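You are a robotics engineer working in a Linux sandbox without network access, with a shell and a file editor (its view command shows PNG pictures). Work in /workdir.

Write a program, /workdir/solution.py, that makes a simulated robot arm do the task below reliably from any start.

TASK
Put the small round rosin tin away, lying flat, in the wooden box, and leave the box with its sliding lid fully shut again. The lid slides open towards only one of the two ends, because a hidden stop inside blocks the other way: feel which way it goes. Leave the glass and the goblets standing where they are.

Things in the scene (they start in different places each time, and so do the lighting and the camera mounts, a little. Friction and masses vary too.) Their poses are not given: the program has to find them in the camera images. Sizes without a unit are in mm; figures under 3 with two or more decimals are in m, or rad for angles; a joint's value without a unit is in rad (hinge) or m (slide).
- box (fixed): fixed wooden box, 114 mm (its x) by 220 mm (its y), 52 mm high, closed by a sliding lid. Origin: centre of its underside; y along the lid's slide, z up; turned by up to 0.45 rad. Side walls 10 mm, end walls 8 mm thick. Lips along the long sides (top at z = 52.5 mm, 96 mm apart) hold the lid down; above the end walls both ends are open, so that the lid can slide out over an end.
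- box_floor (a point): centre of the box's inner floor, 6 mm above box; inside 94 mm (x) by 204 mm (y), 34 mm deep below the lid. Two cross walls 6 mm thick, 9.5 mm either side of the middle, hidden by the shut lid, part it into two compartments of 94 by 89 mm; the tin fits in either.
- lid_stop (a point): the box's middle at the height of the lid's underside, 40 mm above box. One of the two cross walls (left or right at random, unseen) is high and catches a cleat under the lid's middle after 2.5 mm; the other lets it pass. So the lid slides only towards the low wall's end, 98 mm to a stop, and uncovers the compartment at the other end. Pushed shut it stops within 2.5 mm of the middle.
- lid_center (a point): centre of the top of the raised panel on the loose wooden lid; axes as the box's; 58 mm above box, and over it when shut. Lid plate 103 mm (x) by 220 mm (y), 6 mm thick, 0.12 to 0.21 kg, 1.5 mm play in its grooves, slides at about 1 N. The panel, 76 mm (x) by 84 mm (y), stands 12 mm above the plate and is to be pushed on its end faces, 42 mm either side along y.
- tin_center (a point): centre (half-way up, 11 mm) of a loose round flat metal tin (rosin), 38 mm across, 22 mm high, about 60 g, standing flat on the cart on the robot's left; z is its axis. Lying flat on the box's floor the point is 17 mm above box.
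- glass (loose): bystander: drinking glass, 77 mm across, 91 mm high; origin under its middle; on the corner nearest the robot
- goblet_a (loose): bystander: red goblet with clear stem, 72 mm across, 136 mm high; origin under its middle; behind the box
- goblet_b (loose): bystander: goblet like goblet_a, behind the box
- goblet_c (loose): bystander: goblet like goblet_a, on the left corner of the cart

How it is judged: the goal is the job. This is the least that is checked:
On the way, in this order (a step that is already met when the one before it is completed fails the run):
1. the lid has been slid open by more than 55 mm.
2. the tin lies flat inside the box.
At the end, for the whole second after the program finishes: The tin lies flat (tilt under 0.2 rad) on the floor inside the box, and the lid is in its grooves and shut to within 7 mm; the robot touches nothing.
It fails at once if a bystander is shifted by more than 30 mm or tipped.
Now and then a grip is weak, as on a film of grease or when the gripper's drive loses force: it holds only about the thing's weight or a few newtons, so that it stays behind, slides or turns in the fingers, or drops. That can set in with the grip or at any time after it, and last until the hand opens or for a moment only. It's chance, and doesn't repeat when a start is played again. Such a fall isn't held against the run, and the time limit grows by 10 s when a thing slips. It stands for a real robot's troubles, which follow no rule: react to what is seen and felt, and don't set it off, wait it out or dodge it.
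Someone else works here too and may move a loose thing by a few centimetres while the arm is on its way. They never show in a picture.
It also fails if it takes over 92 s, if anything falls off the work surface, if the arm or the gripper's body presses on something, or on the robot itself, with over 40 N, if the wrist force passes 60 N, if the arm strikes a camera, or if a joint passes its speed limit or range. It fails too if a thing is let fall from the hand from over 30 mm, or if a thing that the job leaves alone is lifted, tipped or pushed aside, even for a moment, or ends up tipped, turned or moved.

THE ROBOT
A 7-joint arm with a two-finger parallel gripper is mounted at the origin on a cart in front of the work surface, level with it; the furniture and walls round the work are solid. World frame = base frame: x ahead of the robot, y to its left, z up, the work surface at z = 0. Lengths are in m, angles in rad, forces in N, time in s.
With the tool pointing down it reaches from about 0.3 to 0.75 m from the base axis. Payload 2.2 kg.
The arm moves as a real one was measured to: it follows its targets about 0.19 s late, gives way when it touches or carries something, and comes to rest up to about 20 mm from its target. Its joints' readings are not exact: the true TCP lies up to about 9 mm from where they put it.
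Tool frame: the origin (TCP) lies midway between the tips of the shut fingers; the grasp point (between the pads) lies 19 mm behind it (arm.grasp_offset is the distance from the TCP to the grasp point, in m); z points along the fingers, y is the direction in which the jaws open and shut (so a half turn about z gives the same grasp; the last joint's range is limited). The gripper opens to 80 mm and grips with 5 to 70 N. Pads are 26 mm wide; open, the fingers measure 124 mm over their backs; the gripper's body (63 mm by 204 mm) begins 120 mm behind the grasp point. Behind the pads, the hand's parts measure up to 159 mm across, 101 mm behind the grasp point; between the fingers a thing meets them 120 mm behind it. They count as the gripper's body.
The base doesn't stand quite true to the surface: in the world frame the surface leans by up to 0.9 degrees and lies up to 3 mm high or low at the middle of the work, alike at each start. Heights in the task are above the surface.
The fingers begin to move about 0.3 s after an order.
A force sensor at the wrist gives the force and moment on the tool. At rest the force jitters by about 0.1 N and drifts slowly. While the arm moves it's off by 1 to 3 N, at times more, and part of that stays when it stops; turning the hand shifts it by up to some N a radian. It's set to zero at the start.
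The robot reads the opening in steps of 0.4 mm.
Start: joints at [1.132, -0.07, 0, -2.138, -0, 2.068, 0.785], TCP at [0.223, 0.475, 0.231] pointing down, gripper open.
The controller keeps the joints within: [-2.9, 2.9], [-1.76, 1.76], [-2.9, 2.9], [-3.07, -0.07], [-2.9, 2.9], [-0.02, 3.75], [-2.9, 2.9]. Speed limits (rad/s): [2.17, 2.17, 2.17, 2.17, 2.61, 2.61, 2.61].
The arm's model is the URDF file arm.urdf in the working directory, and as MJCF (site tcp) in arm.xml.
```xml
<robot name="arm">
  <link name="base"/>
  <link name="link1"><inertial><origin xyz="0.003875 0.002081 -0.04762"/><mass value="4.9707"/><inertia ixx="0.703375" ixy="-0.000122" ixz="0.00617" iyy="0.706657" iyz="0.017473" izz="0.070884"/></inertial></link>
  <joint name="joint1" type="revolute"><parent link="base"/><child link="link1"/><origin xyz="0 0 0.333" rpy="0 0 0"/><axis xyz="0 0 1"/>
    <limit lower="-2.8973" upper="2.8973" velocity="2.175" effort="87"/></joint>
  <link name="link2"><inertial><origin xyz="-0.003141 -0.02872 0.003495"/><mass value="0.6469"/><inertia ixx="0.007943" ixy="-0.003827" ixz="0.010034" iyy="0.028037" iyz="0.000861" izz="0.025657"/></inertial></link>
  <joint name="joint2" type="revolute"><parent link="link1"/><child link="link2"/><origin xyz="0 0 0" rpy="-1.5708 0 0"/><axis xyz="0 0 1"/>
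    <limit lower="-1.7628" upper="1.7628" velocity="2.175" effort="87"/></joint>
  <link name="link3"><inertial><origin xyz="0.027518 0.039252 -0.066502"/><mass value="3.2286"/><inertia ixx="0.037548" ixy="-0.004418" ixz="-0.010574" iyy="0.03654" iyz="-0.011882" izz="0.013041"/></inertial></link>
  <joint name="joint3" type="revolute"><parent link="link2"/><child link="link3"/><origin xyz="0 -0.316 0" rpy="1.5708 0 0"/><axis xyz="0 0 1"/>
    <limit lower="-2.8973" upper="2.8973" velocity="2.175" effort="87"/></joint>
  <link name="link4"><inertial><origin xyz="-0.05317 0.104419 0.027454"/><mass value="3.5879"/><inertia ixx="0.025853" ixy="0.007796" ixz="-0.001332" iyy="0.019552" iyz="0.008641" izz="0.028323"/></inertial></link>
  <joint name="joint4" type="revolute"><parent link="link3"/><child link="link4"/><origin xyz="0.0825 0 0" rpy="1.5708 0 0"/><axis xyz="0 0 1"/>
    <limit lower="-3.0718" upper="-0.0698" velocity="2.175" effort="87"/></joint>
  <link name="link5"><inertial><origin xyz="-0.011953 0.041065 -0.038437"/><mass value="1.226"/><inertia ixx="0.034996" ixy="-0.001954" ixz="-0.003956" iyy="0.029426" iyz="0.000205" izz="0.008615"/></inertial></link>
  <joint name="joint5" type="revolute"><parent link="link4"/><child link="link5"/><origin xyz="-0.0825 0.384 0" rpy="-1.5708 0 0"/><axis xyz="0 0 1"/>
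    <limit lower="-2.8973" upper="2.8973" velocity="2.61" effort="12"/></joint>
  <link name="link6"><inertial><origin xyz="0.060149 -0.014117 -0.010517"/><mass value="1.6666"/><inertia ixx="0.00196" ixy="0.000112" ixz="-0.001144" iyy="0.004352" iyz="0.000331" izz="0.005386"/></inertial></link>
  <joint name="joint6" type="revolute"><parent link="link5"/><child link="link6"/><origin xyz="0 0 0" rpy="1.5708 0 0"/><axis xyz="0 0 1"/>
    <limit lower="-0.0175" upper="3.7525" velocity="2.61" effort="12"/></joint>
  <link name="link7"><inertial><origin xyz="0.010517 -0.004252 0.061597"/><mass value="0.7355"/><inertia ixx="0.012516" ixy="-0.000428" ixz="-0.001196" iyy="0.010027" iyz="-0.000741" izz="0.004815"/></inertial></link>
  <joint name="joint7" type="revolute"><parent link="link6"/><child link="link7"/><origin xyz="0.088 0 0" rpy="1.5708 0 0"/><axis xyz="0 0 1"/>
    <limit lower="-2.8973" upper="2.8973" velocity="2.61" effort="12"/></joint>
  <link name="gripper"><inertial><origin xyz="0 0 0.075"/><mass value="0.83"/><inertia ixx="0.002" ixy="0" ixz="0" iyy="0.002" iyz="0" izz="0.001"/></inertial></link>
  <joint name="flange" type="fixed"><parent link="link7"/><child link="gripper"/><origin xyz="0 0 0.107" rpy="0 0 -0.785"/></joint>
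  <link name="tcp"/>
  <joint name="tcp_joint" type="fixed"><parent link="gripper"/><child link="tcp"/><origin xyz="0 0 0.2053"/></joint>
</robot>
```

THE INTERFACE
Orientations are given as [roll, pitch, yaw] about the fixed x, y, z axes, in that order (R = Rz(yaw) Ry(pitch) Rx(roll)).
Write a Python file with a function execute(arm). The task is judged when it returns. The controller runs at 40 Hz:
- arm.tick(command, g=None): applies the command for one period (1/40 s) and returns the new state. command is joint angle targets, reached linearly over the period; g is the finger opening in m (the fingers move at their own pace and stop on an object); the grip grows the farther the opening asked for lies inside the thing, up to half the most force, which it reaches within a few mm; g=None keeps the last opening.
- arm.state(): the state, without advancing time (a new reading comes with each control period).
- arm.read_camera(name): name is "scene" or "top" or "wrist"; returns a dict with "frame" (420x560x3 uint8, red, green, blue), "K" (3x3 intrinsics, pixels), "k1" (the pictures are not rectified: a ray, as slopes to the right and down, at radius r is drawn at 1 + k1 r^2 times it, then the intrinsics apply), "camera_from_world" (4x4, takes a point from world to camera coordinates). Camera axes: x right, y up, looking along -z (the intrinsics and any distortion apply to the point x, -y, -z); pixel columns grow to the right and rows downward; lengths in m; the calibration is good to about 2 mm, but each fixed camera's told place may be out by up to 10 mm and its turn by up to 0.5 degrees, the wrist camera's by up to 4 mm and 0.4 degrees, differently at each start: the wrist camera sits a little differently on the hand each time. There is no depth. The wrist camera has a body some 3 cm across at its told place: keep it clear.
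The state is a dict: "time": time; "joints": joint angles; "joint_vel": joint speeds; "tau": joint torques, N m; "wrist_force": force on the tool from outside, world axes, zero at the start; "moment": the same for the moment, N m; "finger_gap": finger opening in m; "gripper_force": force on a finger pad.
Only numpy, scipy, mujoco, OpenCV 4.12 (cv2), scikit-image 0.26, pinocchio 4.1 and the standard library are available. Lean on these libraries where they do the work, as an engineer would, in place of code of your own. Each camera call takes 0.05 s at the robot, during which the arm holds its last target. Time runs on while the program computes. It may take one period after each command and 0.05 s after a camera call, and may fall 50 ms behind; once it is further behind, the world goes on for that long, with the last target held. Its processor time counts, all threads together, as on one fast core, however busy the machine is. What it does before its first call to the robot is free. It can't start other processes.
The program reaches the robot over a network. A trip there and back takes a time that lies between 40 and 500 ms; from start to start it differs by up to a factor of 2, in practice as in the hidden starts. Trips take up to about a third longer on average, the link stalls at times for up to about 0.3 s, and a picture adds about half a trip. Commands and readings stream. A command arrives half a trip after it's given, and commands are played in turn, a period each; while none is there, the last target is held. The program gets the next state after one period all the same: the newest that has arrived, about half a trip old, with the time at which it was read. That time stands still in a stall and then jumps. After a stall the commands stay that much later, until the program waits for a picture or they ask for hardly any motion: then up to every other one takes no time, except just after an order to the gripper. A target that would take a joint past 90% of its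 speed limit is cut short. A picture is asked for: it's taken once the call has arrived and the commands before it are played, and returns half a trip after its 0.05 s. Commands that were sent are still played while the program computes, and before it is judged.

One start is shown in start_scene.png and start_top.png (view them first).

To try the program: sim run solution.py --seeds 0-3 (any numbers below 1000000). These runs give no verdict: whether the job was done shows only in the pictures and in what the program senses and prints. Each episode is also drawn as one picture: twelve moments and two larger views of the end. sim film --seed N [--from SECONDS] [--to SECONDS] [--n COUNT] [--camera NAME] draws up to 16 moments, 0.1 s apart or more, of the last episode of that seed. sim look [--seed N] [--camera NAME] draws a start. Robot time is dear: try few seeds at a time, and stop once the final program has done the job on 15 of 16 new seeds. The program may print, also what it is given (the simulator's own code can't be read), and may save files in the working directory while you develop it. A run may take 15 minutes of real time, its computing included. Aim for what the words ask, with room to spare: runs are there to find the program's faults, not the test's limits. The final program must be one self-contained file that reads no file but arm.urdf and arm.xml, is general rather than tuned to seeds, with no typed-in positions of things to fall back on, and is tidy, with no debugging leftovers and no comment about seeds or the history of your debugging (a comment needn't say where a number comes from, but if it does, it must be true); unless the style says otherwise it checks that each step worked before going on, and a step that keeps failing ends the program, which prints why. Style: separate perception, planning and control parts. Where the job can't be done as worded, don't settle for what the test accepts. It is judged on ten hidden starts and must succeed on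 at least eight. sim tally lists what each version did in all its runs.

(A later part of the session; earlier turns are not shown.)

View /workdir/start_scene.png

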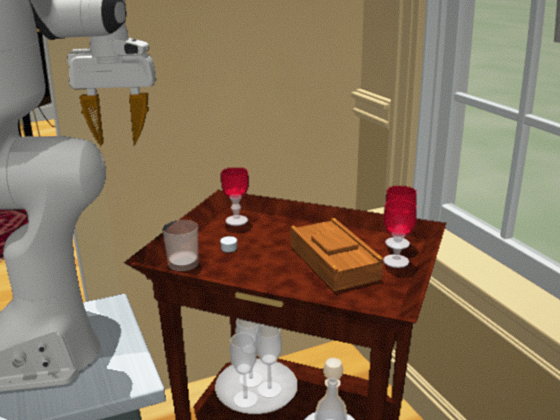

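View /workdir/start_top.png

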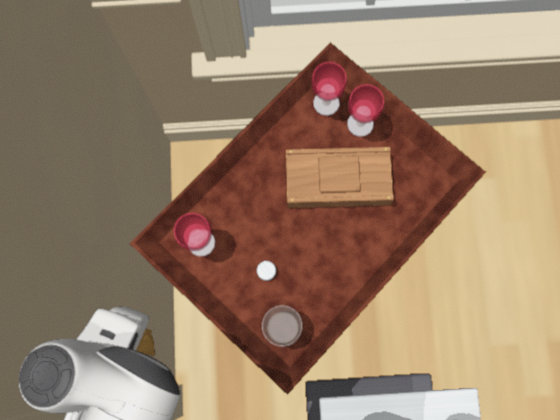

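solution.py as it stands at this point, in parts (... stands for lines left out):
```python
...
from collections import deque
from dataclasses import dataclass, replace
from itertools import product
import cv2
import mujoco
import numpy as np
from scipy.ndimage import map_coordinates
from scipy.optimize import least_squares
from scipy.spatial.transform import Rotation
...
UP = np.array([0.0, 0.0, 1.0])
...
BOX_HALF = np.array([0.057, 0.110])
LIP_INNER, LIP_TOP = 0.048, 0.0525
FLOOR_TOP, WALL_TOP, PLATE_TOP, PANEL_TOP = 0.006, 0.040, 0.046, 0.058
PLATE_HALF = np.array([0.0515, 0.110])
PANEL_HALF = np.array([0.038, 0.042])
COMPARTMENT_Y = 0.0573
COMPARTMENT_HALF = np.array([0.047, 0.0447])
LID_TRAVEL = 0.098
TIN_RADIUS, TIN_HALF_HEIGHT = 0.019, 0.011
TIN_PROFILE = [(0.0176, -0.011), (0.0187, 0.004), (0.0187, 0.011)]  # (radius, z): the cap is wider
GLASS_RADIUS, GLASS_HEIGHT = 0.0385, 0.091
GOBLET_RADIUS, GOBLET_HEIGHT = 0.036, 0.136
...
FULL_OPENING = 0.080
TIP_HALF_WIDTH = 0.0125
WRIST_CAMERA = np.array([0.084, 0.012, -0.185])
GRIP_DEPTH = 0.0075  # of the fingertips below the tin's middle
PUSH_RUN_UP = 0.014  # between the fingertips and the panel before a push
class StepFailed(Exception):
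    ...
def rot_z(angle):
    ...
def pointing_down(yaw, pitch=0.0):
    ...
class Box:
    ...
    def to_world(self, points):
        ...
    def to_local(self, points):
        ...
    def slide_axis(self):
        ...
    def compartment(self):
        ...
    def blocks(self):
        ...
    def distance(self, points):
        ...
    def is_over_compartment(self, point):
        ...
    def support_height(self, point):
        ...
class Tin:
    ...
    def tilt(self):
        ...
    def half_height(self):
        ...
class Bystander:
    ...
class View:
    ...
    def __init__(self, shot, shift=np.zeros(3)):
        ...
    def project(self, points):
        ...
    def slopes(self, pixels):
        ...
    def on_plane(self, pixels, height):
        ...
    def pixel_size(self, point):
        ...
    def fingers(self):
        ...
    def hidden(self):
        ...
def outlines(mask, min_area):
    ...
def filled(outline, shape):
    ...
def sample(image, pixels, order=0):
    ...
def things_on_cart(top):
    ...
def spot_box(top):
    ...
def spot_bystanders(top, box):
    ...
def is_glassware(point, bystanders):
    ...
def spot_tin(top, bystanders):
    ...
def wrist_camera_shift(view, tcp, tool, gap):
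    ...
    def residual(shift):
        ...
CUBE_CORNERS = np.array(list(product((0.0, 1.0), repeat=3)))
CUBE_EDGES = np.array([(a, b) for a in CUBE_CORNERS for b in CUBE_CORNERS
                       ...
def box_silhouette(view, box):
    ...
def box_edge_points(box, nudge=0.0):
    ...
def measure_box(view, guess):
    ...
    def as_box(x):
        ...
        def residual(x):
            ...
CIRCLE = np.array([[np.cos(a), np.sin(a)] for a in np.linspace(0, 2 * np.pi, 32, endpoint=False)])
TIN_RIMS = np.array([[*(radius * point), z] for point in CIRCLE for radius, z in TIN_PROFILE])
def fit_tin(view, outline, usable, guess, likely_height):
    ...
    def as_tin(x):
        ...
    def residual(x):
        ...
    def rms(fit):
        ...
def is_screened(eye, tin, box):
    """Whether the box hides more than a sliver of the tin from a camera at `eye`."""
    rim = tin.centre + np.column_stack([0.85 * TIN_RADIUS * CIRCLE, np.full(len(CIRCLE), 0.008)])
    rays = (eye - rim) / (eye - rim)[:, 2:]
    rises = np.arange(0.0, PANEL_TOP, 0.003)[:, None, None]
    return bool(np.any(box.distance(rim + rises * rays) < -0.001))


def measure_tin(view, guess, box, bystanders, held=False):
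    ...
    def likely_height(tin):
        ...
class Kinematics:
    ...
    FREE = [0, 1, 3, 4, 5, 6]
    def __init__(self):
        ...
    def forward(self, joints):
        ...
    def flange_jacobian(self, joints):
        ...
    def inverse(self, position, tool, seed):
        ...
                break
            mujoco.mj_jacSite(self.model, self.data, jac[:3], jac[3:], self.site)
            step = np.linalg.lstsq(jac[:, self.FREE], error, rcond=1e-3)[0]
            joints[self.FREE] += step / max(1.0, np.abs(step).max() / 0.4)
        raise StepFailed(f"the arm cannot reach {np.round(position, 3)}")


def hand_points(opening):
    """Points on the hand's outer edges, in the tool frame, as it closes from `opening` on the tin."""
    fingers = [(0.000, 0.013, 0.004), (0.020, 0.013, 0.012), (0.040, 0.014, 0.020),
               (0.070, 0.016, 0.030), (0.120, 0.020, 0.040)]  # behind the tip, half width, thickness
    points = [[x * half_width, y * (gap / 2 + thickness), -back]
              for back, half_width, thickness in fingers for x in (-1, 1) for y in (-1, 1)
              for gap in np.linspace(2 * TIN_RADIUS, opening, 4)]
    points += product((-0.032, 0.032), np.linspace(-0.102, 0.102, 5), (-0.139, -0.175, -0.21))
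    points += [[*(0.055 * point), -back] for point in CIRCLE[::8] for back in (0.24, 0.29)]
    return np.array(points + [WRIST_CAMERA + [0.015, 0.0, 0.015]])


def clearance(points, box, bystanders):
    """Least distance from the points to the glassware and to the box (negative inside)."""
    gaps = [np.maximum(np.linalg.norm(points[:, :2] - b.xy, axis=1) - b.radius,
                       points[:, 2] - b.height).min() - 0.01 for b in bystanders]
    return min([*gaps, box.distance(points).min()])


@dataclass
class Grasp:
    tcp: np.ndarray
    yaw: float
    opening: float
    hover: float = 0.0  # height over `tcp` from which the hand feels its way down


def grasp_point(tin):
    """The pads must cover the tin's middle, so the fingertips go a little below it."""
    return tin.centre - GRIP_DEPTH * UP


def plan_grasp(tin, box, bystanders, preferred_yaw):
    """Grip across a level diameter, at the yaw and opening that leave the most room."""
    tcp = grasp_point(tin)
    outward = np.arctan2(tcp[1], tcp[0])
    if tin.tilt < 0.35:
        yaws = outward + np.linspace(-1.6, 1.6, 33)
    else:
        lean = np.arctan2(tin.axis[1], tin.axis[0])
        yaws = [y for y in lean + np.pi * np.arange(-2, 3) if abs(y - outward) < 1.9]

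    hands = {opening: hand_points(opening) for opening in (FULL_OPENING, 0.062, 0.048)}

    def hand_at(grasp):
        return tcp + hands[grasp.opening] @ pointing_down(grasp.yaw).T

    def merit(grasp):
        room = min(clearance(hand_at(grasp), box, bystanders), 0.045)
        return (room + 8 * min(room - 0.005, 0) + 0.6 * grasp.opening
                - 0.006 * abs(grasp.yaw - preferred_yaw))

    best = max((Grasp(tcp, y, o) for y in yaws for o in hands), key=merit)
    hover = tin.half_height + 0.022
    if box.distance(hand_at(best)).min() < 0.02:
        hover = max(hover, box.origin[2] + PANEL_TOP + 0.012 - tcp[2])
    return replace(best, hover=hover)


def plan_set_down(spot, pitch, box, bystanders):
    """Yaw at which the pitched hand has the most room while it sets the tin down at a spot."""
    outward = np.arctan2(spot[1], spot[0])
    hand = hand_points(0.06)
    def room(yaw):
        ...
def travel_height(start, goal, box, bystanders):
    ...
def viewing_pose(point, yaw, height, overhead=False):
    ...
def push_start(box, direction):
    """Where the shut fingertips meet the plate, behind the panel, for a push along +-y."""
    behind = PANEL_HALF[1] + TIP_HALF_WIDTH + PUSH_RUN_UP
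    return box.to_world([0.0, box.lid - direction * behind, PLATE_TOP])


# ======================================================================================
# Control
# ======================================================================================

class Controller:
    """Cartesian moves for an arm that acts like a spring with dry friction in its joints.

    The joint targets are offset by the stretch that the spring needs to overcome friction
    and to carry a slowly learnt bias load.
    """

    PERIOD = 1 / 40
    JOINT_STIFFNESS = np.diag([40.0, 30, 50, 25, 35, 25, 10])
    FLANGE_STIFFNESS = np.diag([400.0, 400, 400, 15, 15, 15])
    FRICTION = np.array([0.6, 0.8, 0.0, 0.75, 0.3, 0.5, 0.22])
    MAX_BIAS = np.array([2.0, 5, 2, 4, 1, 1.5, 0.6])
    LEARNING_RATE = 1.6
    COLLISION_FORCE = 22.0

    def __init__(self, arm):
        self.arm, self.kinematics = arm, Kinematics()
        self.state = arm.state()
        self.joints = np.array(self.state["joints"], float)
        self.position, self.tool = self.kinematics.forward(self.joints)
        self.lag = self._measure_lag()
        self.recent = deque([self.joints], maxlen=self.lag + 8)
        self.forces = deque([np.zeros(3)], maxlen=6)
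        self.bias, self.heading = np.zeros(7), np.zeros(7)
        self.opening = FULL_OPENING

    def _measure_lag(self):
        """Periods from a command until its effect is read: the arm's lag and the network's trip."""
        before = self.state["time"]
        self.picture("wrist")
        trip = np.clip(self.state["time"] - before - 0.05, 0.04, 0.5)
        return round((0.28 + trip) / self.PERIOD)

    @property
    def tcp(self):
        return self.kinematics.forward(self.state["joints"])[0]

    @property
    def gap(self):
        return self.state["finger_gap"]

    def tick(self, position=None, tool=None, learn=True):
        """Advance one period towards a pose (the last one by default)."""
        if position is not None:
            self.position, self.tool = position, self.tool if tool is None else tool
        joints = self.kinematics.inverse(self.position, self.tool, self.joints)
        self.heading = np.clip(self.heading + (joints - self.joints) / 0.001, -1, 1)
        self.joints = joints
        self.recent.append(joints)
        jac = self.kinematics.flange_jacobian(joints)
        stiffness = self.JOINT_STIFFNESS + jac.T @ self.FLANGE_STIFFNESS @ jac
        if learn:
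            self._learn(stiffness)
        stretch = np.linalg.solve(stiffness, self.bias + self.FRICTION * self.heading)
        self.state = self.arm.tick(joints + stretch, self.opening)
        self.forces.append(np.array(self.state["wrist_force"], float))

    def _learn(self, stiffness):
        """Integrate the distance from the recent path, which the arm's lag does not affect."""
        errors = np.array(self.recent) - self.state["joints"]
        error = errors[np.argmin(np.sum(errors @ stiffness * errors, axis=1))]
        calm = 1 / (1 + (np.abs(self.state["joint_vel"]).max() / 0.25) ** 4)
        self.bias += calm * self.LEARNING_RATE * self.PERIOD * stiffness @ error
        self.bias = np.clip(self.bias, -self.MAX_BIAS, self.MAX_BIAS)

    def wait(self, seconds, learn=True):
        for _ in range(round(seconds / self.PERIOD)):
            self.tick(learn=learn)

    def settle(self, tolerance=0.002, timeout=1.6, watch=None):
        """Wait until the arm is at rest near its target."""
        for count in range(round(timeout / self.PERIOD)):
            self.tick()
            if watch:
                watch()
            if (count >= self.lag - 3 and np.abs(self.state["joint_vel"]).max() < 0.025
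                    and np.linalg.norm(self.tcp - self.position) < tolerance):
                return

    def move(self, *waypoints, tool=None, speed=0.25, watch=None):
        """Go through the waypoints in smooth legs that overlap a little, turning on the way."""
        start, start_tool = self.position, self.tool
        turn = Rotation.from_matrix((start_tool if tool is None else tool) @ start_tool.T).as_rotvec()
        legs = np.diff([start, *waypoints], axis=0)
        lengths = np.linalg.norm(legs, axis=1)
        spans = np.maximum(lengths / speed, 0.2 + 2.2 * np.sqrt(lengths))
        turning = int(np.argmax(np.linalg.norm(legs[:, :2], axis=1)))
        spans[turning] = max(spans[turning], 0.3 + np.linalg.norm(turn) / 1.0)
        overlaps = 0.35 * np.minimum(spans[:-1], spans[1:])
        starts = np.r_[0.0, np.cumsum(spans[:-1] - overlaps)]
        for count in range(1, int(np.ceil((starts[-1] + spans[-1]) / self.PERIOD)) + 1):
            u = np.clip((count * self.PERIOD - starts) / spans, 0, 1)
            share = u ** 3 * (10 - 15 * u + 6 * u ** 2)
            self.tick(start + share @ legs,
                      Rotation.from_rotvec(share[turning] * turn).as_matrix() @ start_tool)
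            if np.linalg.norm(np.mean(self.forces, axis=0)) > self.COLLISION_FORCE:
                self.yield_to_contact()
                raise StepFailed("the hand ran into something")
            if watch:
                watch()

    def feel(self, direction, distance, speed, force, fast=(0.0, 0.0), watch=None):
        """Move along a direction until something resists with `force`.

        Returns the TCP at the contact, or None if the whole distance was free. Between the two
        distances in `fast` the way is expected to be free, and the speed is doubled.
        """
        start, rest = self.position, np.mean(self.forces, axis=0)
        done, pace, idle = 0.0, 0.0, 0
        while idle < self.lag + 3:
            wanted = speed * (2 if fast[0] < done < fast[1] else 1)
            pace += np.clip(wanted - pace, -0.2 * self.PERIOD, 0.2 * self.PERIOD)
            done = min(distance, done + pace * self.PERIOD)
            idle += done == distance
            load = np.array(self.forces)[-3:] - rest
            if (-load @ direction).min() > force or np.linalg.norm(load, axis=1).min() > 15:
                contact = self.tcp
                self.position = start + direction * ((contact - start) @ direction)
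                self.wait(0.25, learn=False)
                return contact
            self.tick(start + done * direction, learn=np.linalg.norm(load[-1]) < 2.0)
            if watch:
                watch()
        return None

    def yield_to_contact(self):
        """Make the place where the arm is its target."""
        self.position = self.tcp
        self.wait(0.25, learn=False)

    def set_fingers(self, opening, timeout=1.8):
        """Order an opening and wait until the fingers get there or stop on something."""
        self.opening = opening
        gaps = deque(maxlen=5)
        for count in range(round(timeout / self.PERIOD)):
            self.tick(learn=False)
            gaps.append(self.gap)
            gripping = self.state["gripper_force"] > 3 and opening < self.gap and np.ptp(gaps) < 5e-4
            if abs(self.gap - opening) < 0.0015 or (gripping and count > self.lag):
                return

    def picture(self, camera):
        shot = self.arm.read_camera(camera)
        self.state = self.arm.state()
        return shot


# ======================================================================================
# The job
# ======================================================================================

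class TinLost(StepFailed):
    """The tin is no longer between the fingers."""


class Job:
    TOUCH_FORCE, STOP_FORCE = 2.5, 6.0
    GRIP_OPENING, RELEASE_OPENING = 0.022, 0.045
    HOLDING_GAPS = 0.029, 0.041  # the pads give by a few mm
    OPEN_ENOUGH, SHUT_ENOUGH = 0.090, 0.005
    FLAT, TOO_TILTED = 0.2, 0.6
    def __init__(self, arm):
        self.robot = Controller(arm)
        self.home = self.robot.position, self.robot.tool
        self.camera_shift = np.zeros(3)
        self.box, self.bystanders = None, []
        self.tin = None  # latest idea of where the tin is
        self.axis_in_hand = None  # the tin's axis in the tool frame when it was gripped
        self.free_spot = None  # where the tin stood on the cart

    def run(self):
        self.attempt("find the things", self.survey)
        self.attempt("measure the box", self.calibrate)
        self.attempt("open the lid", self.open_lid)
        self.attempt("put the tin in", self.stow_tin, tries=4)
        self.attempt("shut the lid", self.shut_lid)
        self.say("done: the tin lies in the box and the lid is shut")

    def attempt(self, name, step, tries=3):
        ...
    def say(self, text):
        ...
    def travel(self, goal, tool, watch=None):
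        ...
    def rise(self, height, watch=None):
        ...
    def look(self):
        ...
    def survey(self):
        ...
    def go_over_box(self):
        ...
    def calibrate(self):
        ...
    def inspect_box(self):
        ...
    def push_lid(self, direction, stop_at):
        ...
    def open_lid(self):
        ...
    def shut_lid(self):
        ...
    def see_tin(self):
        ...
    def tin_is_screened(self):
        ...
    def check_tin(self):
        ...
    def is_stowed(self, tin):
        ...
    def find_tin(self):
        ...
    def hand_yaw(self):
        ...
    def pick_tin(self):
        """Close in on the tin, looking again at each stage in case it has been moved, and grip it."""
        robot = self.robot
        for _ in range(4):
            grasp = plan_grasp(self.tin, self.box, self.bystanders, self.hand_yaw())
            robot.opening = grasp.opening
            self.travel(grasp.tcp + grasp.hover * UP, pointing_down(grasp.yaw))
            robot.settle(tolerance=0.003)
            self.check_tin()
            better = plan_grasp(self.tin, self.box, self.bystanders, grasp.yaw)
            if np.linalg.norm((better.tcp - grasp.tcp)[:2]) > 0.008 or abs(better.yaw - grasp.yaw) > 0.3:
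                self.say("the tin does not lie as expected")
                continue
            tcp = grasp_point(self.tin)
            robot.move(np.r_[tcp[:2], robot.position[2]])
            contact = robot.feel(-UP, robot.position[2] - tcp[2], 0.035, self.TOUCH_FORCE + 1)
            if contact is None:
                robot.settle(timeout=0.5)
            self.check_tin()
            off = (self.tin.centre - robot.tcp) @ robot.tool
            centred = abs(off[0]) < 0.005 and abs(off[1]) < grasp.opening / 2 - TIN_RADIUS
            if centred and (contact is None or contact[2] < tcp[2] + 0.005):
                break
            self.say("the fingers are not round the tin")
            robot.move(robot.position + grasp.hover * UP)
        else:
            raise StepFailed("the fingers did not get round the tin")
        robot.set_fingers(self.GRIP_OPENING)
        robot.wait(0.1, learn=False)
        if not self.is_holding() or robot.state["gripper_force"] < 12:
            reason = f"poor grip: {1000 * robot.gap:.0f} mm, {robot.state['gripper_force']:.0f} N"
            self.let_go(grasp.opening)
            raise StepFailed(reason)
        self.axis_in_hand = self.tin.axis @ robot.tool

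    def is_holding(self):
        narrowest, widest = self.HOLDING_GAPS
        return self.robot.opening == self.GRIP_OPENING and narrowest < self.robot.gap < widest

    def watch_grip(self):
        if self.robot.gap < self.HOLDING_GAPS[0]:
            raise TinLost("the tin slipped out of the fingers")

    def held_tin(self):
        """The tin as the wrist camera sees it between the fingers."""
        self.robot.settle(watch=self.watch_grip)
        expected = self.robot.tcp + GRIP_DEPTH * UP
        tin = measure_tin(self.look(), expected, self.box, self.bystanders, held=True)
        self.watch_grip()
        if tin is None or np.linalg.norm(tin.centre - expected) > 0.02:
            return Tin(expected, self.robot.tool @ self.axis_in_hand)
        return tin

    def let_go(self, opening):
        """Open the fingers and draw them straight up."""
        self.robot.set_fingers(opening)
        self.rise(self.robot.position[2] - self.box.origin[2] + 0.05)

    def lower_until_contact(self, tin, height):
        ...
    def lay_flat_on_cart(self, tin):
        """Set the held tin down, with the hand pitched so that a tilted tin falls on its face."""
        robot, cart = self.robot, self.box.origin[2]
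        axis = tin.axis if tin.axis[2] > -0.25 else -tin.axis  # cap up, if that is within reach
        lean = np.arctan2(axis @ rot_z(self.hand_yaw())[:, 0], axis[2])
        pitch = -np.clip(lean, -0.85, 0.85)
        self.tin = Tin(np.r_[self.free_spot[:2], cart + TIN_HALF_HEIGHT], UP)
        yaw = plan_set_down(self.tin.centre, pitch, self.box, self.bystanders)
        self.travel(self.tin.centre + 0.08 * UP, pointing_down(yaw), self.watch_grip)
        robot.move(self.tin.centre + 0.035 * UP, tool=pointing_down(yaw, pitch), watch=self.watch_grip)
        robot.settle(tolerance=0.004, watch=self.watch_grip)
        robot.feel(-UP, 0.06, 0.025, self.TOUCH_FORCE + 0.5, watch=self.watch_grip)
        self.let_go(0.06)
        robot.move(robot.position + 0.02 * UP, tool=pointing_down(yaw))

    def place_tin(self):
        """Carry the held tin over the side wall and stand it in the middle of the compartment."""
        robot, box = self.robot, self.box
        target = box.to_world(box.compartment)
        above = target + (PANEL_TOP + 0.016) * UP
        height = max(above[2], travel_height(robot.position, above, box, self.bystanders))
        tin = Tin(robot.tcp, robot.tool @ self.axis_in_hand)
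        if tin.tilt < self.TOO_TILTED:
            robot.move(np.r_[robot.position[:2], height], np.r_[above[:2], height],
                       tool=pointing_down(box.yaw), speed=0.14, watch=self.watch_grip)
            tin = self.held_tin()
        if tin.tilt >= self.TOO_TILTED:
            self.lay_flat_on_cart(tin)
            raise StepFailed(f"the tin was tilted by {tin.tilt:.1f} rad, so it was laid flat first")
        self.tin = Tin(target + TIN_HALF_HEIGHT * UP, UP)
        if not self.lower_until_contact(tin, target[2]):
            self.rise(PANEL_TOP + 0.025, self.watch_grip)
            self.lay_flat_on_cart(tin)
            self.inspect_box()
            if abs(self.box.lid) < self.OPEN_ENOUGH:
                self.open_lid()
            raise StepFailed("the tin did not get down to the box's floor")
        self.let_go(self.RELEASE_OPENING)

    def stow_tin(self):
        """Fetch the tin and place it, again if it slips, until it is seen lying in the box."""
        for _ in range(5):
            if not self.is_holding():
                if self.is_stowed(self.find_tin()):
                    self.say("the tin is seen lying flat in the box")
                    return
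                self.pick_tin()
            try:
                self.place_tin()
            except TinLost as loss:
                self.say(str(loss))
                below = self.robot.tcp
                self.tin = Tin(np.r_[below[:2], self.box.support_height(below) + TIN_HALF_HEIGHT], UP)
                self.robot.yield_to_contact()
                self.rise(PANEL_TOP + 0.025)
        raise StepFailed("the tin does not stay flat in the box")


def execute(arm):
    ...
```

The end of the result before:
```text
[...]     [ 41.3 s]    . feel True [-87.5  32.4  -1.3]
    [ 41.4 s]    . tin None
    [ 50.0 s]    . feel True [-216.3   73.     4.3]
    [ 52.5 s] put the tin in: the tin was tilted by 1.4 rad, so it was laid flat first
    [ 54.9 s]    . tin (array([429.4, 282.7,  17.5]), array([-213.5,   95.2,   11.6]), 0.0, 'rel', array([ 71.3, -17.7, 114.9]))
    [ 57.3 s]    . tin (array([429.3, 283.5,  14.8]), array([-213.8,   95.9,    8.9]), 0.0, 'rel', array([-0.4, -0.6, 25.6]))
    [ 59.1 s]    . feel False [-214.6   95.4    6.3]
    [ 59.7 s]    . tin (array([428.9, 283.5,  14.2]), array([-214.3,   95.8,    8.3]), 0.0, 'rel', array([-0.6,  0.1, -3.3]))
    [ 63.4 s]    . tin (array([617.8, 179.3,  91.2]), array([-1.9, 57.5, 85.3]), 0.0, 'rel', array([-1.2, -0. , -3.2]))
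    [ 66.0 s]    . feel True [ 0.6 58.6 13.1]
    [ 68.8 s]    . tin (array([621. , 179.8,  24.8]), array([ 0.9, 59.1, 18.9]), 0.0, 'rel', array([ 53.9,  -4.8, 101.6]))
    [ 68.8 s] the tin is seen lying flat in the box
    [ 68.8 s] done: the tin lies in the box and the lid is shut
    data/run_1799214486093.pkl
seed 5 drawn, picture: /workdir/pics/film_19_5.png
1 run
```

```bash
cd /workdir; cat > ed5.py <<'E'
exec(open('ed.py').read().split("rep('''")[0])
rep('''"""Whether the box hides more than a sliver of the tin from a camera at `eye`."""
    rim = tin.centre + np.column_stack([0.85 * TIN_RADIUS * CIRCLE, np.full(len(CIRCLE), 0.008)])''','''"""Whether the box may hide part of the tin from a camera at `eye`."""
    rim = tin.centre + np.column_stack([TIN_RADIUS * CIRCLE, np.full(len(CIRCLE), -0.006)])''')
rep('rises * rays) < -0.001))','rises * rays) < 0))')
rep('''        for count in range(1, int(np.ceil((starts[-1] + spans[-1]) / self.PERIOD)) + 1):
            u = np.clip((count * self.PERIOD - starts) / spans, 0, 1)
''','''        clock, rate = 0.0, 1.0
        while clock < starts[-1] + spans[-1]:
            clock += rate * self.PERIOD
            u = np.clip((clock - starts) / spans, 0, 1)
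''')
rep('''            if np.linalg.norm(np.mean(self.forces''','''            fastest = np.abs(self.recent[-1] - self.recent[-2]).max() / self.PERIOD
            rate = min(1.0, rate * min(1.1, self.JOINT_SPEED / (fastest + 1e-9)))
            if np.linalg.norm(np.mean(self.forces''')
rep('''    COLLISION_FORCE = 22.0''','''    JOINT_SPEED = 1.6
    COLLISION_FORCE = 22.0''')
open('solution.py','w').write(s)
E
python3 ed5.py; python3 - <<'E'
import pickle,numpy as np
from solution import *
log,pics=pickle.load(open('data/run_1799214486093.pkl','rb'))
for n,p,s,sh,b,t in pics[3:]:
    v=View(p,sh);print(round(s['time'],1),is_screened(v.eye,Tin(**t),Box(**b)),end='; ')
E
(cat solution.py inj_drop.txt wrap.txt; echo "XDROP=-0.155") > dev_d.py; (cat solution.py inj_drop.txt wrap.txt; echo "XDROP=-0.115") > dev_d2.py;  sim run dev_d.py --seeds 5 | grep -v -e ' box \[' & sim run dev_d2.py --seeds 3 | grep -v -e ' box \['; wait
```

```text
15.9 False; 18.4 False; 20.7 False; 26.0 True; 28.6 True; 33.3 True; 36.2 False; 38.1 True; 41.4 True; 54.9 False; 57.3 False; 59.7 False; 63.4 False; 68.8 False; seed 5: ran (41.54 s, 0.05 s of it while the program computed)
  peaks (forces smoothed over 0.04 s; joint_speed as a share of its limit): {'wrist_N': 7.48, 'joint_speed': 0.6}
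  printed:
    [  6.7 s]    . feel True [ 0.2 69.8 45.7]
    [ 10.8 s]    . feel True [ -0.8 -44.3  52. ]
    [ 10.8 s] pushed the lid to -98 mm, stop felt
    [ 14.0 s] the lid is open: seen at -99.4 mm
    [ 15.9 s]    . tin (array([426.2, 263.3,  18.2]), array([-210.4,   75.8,   12.6]), 0.0, 'rel', array([ 58.3,   1.9, 109.2]))
    [ 18.3 s]    . tin (array([426.2, 263.6,  15.2]), array([-210.4,   76. ,    9.5]), 0.0, 'rel', array([-0.7, -0.6, 26. ]))
    [ 20.1 s]    . feel False [-210.6   75.9    7.3]
    [ 20.7 s]    . tin (array([425.8, 263.6,  14.5]), array([-210.8,   75.9,    8.9]), 0.0, 'rel', array([-1. , -0. , -3.2]))
    [ 22.9 s] INJECT
    [ 23.5 s] the tin slipped out of the fingers
    [ 26.0 s]    . tin (array([535.7, 180. ,  19.1]), array([-79.9,  31.8,  13.5]), 0.0, 'rel', array([ 25.3, -19.1, 112.4]))
    [ 31.0 s]    . feel False [-80.1  31.7   6.4]
    [ 34.4 s]    . tin (array([618.4, 177.7,  91.3]), array([-0.8, 56.1, 85.6]), 0.0, 'rel', array([-1.6, -0.2, -3.3]))
    [ 37.0 s]    . feel True [ 0.9 58.  13.6]
    [ 39.9 s]    . tin (array([620.5, 179.8,  25.2]), array([ 0.5, 58.7, 19.6]), 0.0, 'rel', array([ 55.4,  -2.5, 101.5]))
    [ 39.9 s] the tin is seen lying flat in the box
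    [ 39.9 s] done: the tin lies in the box and the lid is shut
    data/run_1799214564102.pkl
seed 5 drawn, picture: /workdir/pics/film_23_5.png
1 run
seed 3: ran (65.73 s, 0.07 s of it while the program computed)
  peaks (forces smoothed over 0.04 s; joint_speed as a share of its limit): {'wrist_N': 8.09, 'joint_speed': 0.6}; upsets: ['tin was moved 25 mm at 1.1 s']
  printed:
    [  6.8 s]    . feel True [-0.  69.6 43.5]
    [  9.0 s]    . feel True [-0.2 51.8 48.5]
    [  9.0 s] pushed the lid to -3 mm, stop felt
    [ 13.0 s]    . feel True [ -0.6 -68.4  44.9]
    [ 17.6 s]    . feel True [ 0.2 44.2 50. ]
    [ 17.6 s] pushed the lid to +98 mm, stop felt
    [ 20.8 s] the lid is open: seen at +97.3 mm
    [ 22.7 s]    . tin (array([422.4, 286.4,  21.3]), array([-180.7,  169.2,   12.8]), 0.0, 'rel', array([ 60.7, -27. , 104.7]))
    [ 25.2 s]    . tin (array([422.6, 287.8,  18.1]), array([-180.7,  170.6,    9.6]), 0.0, 'rel', array([ 1.7, -1.7, 26.8]))
    [ 27.0 s]    . feel False [-181.3  170.2    5.5]
    [ 27.6 s]    . tin (array([422.2, 287.7,  17.2]), array([-181.1,  170.5,    8.6]), 0.0, 'rel', array([-0.7, -0.1, -3.6]))
    [ 30.1 s] INJECT
    [ 30.8 s] the tin slipped out of the fingers
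    [ 32.5 s]    . tin (array([387. ,  94.1,  20.7]), array([-178.2,  -26.3,   12.2]), 0.0, 'rel', array([-70.4,  30. , 166.9]))
    [ 35.0 s]    . tin (array([384.8,  94.5,  19.4]), array([-180.5,  -26.4,   10.9]), 0.0, 'rel', array([-1.8, -0.3, 24.7]))
    [ 36.8 s]    . feel False [-179.9  -26.     5.9]
    [ 37.4 s]    . tin (array([384.6,  94.5,  18.9]), array([-180.6,  -26.4,   10.3]), 0.0, 'rel', array([-1.3,  0.8, -4.7]))
    [ 40.0 s] put the tin in: poor grip: 36 mm, 4 N
    [ 41.6 s]    . tin (array([384.6,  96. ,  23.3]), array([-180.9,  -24.9,   14.8]), 0.0, 'rel', array([ 53. ,  -2.1, 110.8]))
    [ 43.7 s]    . tin (array([385.1,  95.3,  19.8]), array([-180.3,  -25.5,   11.3]), 0.0, 'rel', array([ 1.9,  0.4, 26.4]))
    [ 45.5 s]    . feel False [-180.4  -25.4    5.9]
    [ 46.1 s]    . tin (array([384.7,  95.2,  18.8]), array([-180.7,  -25.6,   10.2]), 0.0, 'rel', array([-1. ,  0.7, -4.4]))
    [ 48.8 s] put the tin in: poor grip: 37 mm, 2 N
    [ 50.4 s]    . tin (array([384.8,  96.8,  23.1]), array([-180.8,  -24.1,   14.5]), 0.0, 'rel', array([ 52. ,  -3.7, 111. ]))
    [ 52.5 s]    . tin (array([385.3,  96. ,  19.8]), array([-180.2,  -24.8,   11.3]), 0.0, 'rel', array([ 1.8,  0.5, 26.1]))
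    [ 54.3 s]    . feel False [-180.3  -24.6    6.1]
    [ 54.9 s]    . tin (array([384.9,  96. ,  18.8]), array([-180.6,  -24.9,   10.3]), 0.0, 'rel', array([-1. ,  0.7, -4.4]))
    [ 58.7 s]    . tin (array([553.9,  28.9,  93.1]), array([ -1.8, -58. ,  84.6]), 0.0, 'rel', array([-2.1, -0.3, -2.9]))
    [ 61.2 s]    . feel True [  0.6 -56.9  14.1]
    [ 64.1 s]    . tin (array([555.7,  30.6,  27.4]), array([ -0.4, -56. ,  18.8]), 0.0, 'rel', array([ 54.7,   0.9, 103.7]))
    [ 64.1 s] the tin is seen lying flat in the box
    [ 64.1 s] done: the tin lies in the box and the lid is shut
    data/run_1799214593160.pkl
seed 3 drawn, picture: /workdir/pics/film_22_3.png
1 run
```

```bash
cd /workdir; cat > ed6.py <<'E'
exec(open('ed.py').read().split("rep('''")[0])
rep('def hand_points(opening):','def hand_points(opening, width=2 * TIN_RADIUS):')
rep('as it closes from `opening` on the tin."""','as it closes from `opening` to `width`."""')
rep('np.linspace(2 * TIN_RADIUS, opening, 4)','np.linspace(width, opening, 4)')
rep('''    opening: float
''','''    width: float  # of the tin between the pads
    opening: float
''')
between('def plan_grasp','    best = max((Grasp','''def plan_grasp(tin, box, bystanders, preferred_yaw):
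    """Grip across a level diameter, at the yaw and opening that leave the most room.

    A tin on its edge is gripped by its faces instead if its rim cannot be reached.
    """
    tcp = grasp_point(tin)
    outward = np.arctan2(tcp[1], tcp[0])
    lean = np.arctan2(tin.axis[1], tin.axis[0])
    rim, faces = 2 * TIN_RADIUS, 2 * TIN_HALF_HEIGHT
    if tin.tilt < 0.35:
        grips = [(yaw, rim) for yaw in outward + np.linspace(-1.6, 1.6, 33)]
    else:
        grips = [(lean + k * np.pi / 2, faces if k % 2 else rim) for k in range(-4, 5)
                 if k % 2 == 0 or tin.tilt > 1.2]
    options = [Grasp(tcp, yaw, width, width + spare) for yaw, width in grips
               for spare in (FULL_OPENING - rim, 0.024, 0.010) if abs(yaw - outward) < 1.9]

    def hand_at(grasp):
        return tcp + hand_points(grasp.opening, grasp.width) @ pointing_down(grasp.yaw).T

    def merit(grasp):
        room = min(clearance(hand_at(grasp), box, bystanders), 0.045)
        return (room + 8 * min(room - 0.005, 0) + 0.6 * grasp.opening
                - 0.006 * abs(grasp.yaw - preferred_yaw) - 0.06 * (grasp.width == faces))

''')
rep('max((Grasp(tcp, y, o) for y in yaws for o in hands), key=merit)','max(options, key=merit)')
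rep('''    GRIP_OPENING, RELEASE_OPENING = 0.022, 0.045
    HOLDING_GAPS = 0.029, 0.041  # the pads give by a few mm
''','''    GRIP_FORCE = 12.0  # the least that counts as a firm grip
    SQUEEZE = 0.016  # how far inside the tin the fingers are ordered
    PAD_GIVE = 0.009  # a gap this much under the tin's width means that the tin has gone
    RELEASE_OPENING = 0.045
''')
rep('''        self.axis_in_hand = None  # the tin's axis in the tool frame when it was gripped
''','''        self.held_width = None  # of the tin between the pads, while it is gripped
        self.axis_in_hand = None  # the tin's axis in the tool frame when it was gripped
''')
rep('abs(off[1]) < grasp.opening / 2 - TIN_RADIUS','abs(off[1]) < (grasp.opening - grasp.width) / 2')
between('        robot.set_fingers(self.GRIP_OPENING)','    def held_tin','''        self.grip(grasp)

    def grip(self, grasp):
        """Close on the tin, and take hold afresh if the grip feels weak."""
        robot = self.robot
        for _ in range(3):
            robot.set_fingers(grasp.width - self.SQUEEZE)
            robot.wait(0.1, learn=False)
            force = robot.state["gripper_force"]
            if not -self.PAD_GIVE < robot.gap - grasp.width < 0.003:
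                break
            if force > self.GRIP_FORCE:
                self.held_width, self.axis_in_hand = grasp.width, self.tin.axis @ robot.tool
                return
            self.say(f"the grip is weak ({force:.0f} N)")
            robot.set_fingers(grasp.width + 0.010)
        reason = f"no firm grip on the tin (gap {1000 * robot.gap:.0f} mm, {force:.0f} N)"
        self.let_go(grasp.opening)
        raise StepFailed(reason)

    def watch_grip(self):
        if self.robot.gap < self.held_width - self.PAD_GIVE:
            self.held_width = None
            raise TinLost("the tin slipped out of the fingers")

''')
rep('''        self.robot.set_fingers(opening)
        self.rise(''','''        self.held_width = None
        self.robot.set_fingers(opening)
        self.rise(''')
rep('if not self.is_holding():','if self.held_width is None:')
rep('''        pitch = -np.clip(lean, -0.85, 0.85)
''','''        by_faces = self.held_width < 2 * TIN_RADIUS  # then it can only be stood on its edge again
        pitch = 0.0 if by_faces else -np.clip(lean, -0.85, 0.85)
''')
rep('''raise StepFailed(f"the tin was tilted by {tin.tilt:.1f} rad, so it was laid flat first")''','''self.say(f"the tin was tilted by {tin.tilt:.1f} rad, so it was set down on the cart")
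            return''')
rep('''        for _ in range(5):
            if self.held_width''','''        for _ in range(6):
            if self.held_width''')
rep('self.stow_tin, tries=4','self.stow_tin')
open('solution.py','w').write(s)
E
python3 ed6.py
cat > inj_lid.txt <<'E'

def INJECT(JOB):
    orig = Job.stow_tin; done=[]
    def st(s):
        if not done:
            done.append(1); r=s.robot; s.find_tin(); s.pick_tin()
            p=s.box.to_world([-.022,np.sign(s.box.lid)*.033,.075]); s.travel(p,pointing_down(s.box.yaw+1.57)); r.settle()
            r.feel(-UP,.04,.03,3); s.let_go(.046); s.tin=Tin(p-.018*UP,UP); s.say('INJECTED')
        return orig(s)
    Job.stow_tin = st
E
cat > inj_eb.txt <<'E'

def INJECT(JOB):
    orig = Job.stow_tin; done=[]
    def st(s):
        if not done:
            done.append(1); r=s.robot; t=s.find_tin()
            yaw=plan_set_down(t.centre,0.75,s.box,s.bystanders)
            r.move(t.centre+.06*UP,tool=pointing_down(yaw,.75)); r.move(t.centre+.03*UP); r.settle()
            r.move(t.centre-.004*UP+.004*pointing_down(yaw,.75)[:,2]); r.settle(); r.set_fingers(.022)
            r.move(t.centre+.1*UP)
            c=s.box.to_world(s.box.compartment)
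            r.move(c+.1*UP,tool=pointing_down(s.box.yaw,-.45)); r.settle()
            r.move(c+.03*UP+0.012*rot_z(s.box.yaw)[:,0]); r.settle(); r.feel(-UP,.03,.025,3); r.set_fingers(.045)
            r.move(r.position-.07*r.tool[:,2]); r.move(r.position+.03*UP,tool=pointing_down(s.box.yaw)); s.tin=Tin(c+.015*UP,UP); s.say('INJECTED')
        return orig(s)
    Job.stow_tin = st
    Job.shut_lid = lambda s: None
E
cat solution.py inj_lid.txt wrap.txt > dev_l.py; cat solution.py inj_eb.txt wrap.txt > dev_e.py; sim run dev_l.py --seeds 5 > l.txt & sim run dev_e.py --seeds 5 ; wait; cat l.txt
```

```text
seed 5: ran (64.95 s, 0.39 s of it while the program computed)
  peaks (forces smoothed over 0.04 s; joint_speed as a share of its limit): {'wrist_N': 7.48, 'joint_speed': 0.6}
  printed:
    [  2.6 s]    . box [601.5 124.7   6.1] -0.325 0.6 shift [-1.   3.  -0.8]
    [  6.7 s]    . feel True [ 0.2 69.8 45.7]
    [ 10.8 s]    . feel True [ -0.8 -44.3  52. ]
    [ 10.8 s] pushed the lid to -98 mm, stop felt
    [ 14.0 s]    . box [601.3 124.3   5.6] -0.325 -99.4 shift [-1.   3.  -0.8]
    [ 14.0 s] the lid is open: seen at -99.4 mm
    [ 16.0 s]    . tin (array([426.2, 263.3,  18.2]), array([-210.4,   75.8,   12.6]), 0.0, 'rel', array([ 58.3,   1.8, 109.2]))
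    [ 29.7 s]    . feel True [ 9.1 56.7 24.2]
    [ 31.9 s] INJECTED
    [ 33.0 s]    . tin (array([618.8, 172.1,  25. ]), array([ 1.4, 50.9, 19.3]), 1.54, 'rel', array([ 55.4,   8. , 101.9]))
    [ 34.9 s]    . tin (array([617.9, 172.2,  26.9]), array([ 0.5, 50.7, 21.2]), 1.55, 'rel', array([ 0.8, -0.7, 50. ]))
    [ 37.4 s]    . feel False [ 2.  54.4 16.3]
    [ 38.0 s]    . tin (array([617.4, 172.6,  27.8]), array([-0.1, 51. , 22.1]), 1.55, 'rel', array([-1.9,  3.4, -6. ]))
    [ 44.8 s]    . feel True [-218.1   72.6    7.3]
    [ 47.3 s] the tin was tilted by 1.6 rad, so it was set down on the cart
    [ 49.5 s]    . tin (array([431. , 259.2,  18.3]), array([-204.4,   73.4,   12.6]), 0.0, 'rel', array([ 62.2,   4.8, 115.2]))
    [ 51.9 s]    . tin (array([431. , 259.5,  15.1]), array([-204.6,   73.6,    9.5]), 0.0, 'rel', array([-0.9, -0.1, 26. ]))
    [ 53.7 s]    . feel False [-204.6   73.3    7.4]
    [ 54.3 s]    . tin (array([430.8, 259.6,  14.8]), array([-204.8,   73.7,    9.2]), 0.0, 'rel', array([-0.7, -0.3, -3.7]))
    [ 58.0 s]    . tin (array([617.6, 178.2,  91. ]), array([-1.8, 56.3, 85.4]), 0.0, 'rel', array([-1.5, -0.2, -3.3]))
    [ 60.4 s]    . feel True [ 0.9 57.7 13.4]
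    [ 63.3 s]    . tin (array([620.8, 179.3,  24.6]), array([ 0.9, 58.3, 19. ]), 0.0, 'rel', array([ 55.8,  -1.7, 101.6]))
    [ 63.3 s] the tin is seen lying flat in the box
    [ 63.3 s] done: the tin lies in the box and the lid is shut
    data/run_1799214721414.pkl
seed 5 drawn, picture: /workdir/pics/film_25_5.png
1 run
seed 5: ran (60.35 s, 0.25 s of it while the program computed)
  peaks (forces smoothed over 0.04 s; joint_speed as a share of its limit): {'wrist_N': 8.1, 'joint_speed': 0.62}
  printed:
    [  2.6 s]    . box [601.5 124.7   6.1] -0.325 0.6 shift [-1.   3.  -0.8]
    [  6.7 s]    . feel True [ 0.2 69.8 45.7]
    [ 10.8 s]    . feel True [ -0.8 -44.3  52. ]
    [ 10.8 s] pushed the lid to -98 mm, stop felt
    [ 14.0 s]    . box [601.3 124.3   5.6] -0.326 -99.4 shift [-1.   3.  -0.8]
    [ 14.0 s] the lid is open: seen at -99.4 mm
    [ 16.0 s]    . tin (array([426.2, 263.3,  18.2]), array([-210.5,   75.7,   12.6]), 0.0, 'rel', array([ 58.3,   1.8, 109.2]))
    [ 18.4 s]    . tin (array([426.2, 263.6,  15.2]), array([-210.5,   75.9,    9.6]), 0.0, 'rel', array([-0.7, -0.6, 26. ]))
    [ 20.2 s]    . feel False [-210.7   75.8    7.1]
    [ 20.8 s]    . tin (array([425.8, 263.6,  14.5]), array([-210.9,   75.8,    8.8]), 0.0, 'rel', array([-1. , -0. , -3.2]))
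    [ 26.5 s]    . feel True [-20.3 -32.1  53.9]
    [ 27.7 s] INJECTED
    [ 31.1 s]    . tin (array([575.9,  99.6,  66.7]), array([-16.1, -31.5,  61. ]), 0.0, 'rel', array([ 52.4,  -7.3, 108.7]))
    [ 32.7 s]    . tin (array([575.3, 100.1,  62.3]), array([-16.9, -31.2,  56.7]), 0.0, 'rel', array([-1.2, -0.2, 27.4]))
    [ 32.7 s] the tin does not lie as expected
    [ 36.1 s]    . tin (array([574.7,  99.2,  63.4]), array([-17.2, -32.3,  57.7]), 0.0, 'rel', array([-1.6, -1. , 26.6]))
    [ 37.8 s]    . feel False [-17.3 -32.3  51.6]
    [ 38.2 s]    . tin (array([574.3,  99.2,  62.6]), array([-17.6, -32.4,  57. ]), 0.0, 'rel', array([-0.2, -0.5, -5.3]))
    [ 41.6 s]    . tin (array([618.4, 177.8,  93.7]), array([-0.9, 56.2, 88.1]), 0.0, 'rel', array([-0.2, -0.2, -5.4]))
    [ 44.1 s]    . feel True [ 0.3 58.  11.5]
    [ 46.9 s]    . tin (array([622. , 179.2,  24.8]), array([ 2. , 58.7, 19.2]), 0.0, 'rel', array([ 55. ,  -4. , 101.1]))
    [ 46.9 s] the tin is seen lying flat in the box
    [ 50.9 s]    . feel True [   0.4 -168.1   46.9]
    [ 55.5 s]    . feel True [  0.  -51.4  51.4]
    [ 55.5 s] pushed the lid to +3 mm, stop felt
    [ 58.7 s]    . box [601.7 124.6   6.4] -0.326 2.0 shift [-1.   3.  -0.8]
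    [ 58.7 s] the lid is shut: seen at +2.0 mm
    [ 58.7 s] done: the tin lies in the box and the lid is shut
    data/run_1799214708804.pkl
seed 5 drawn, picture: /workdir/pics/film_24_5.png
1 run
```

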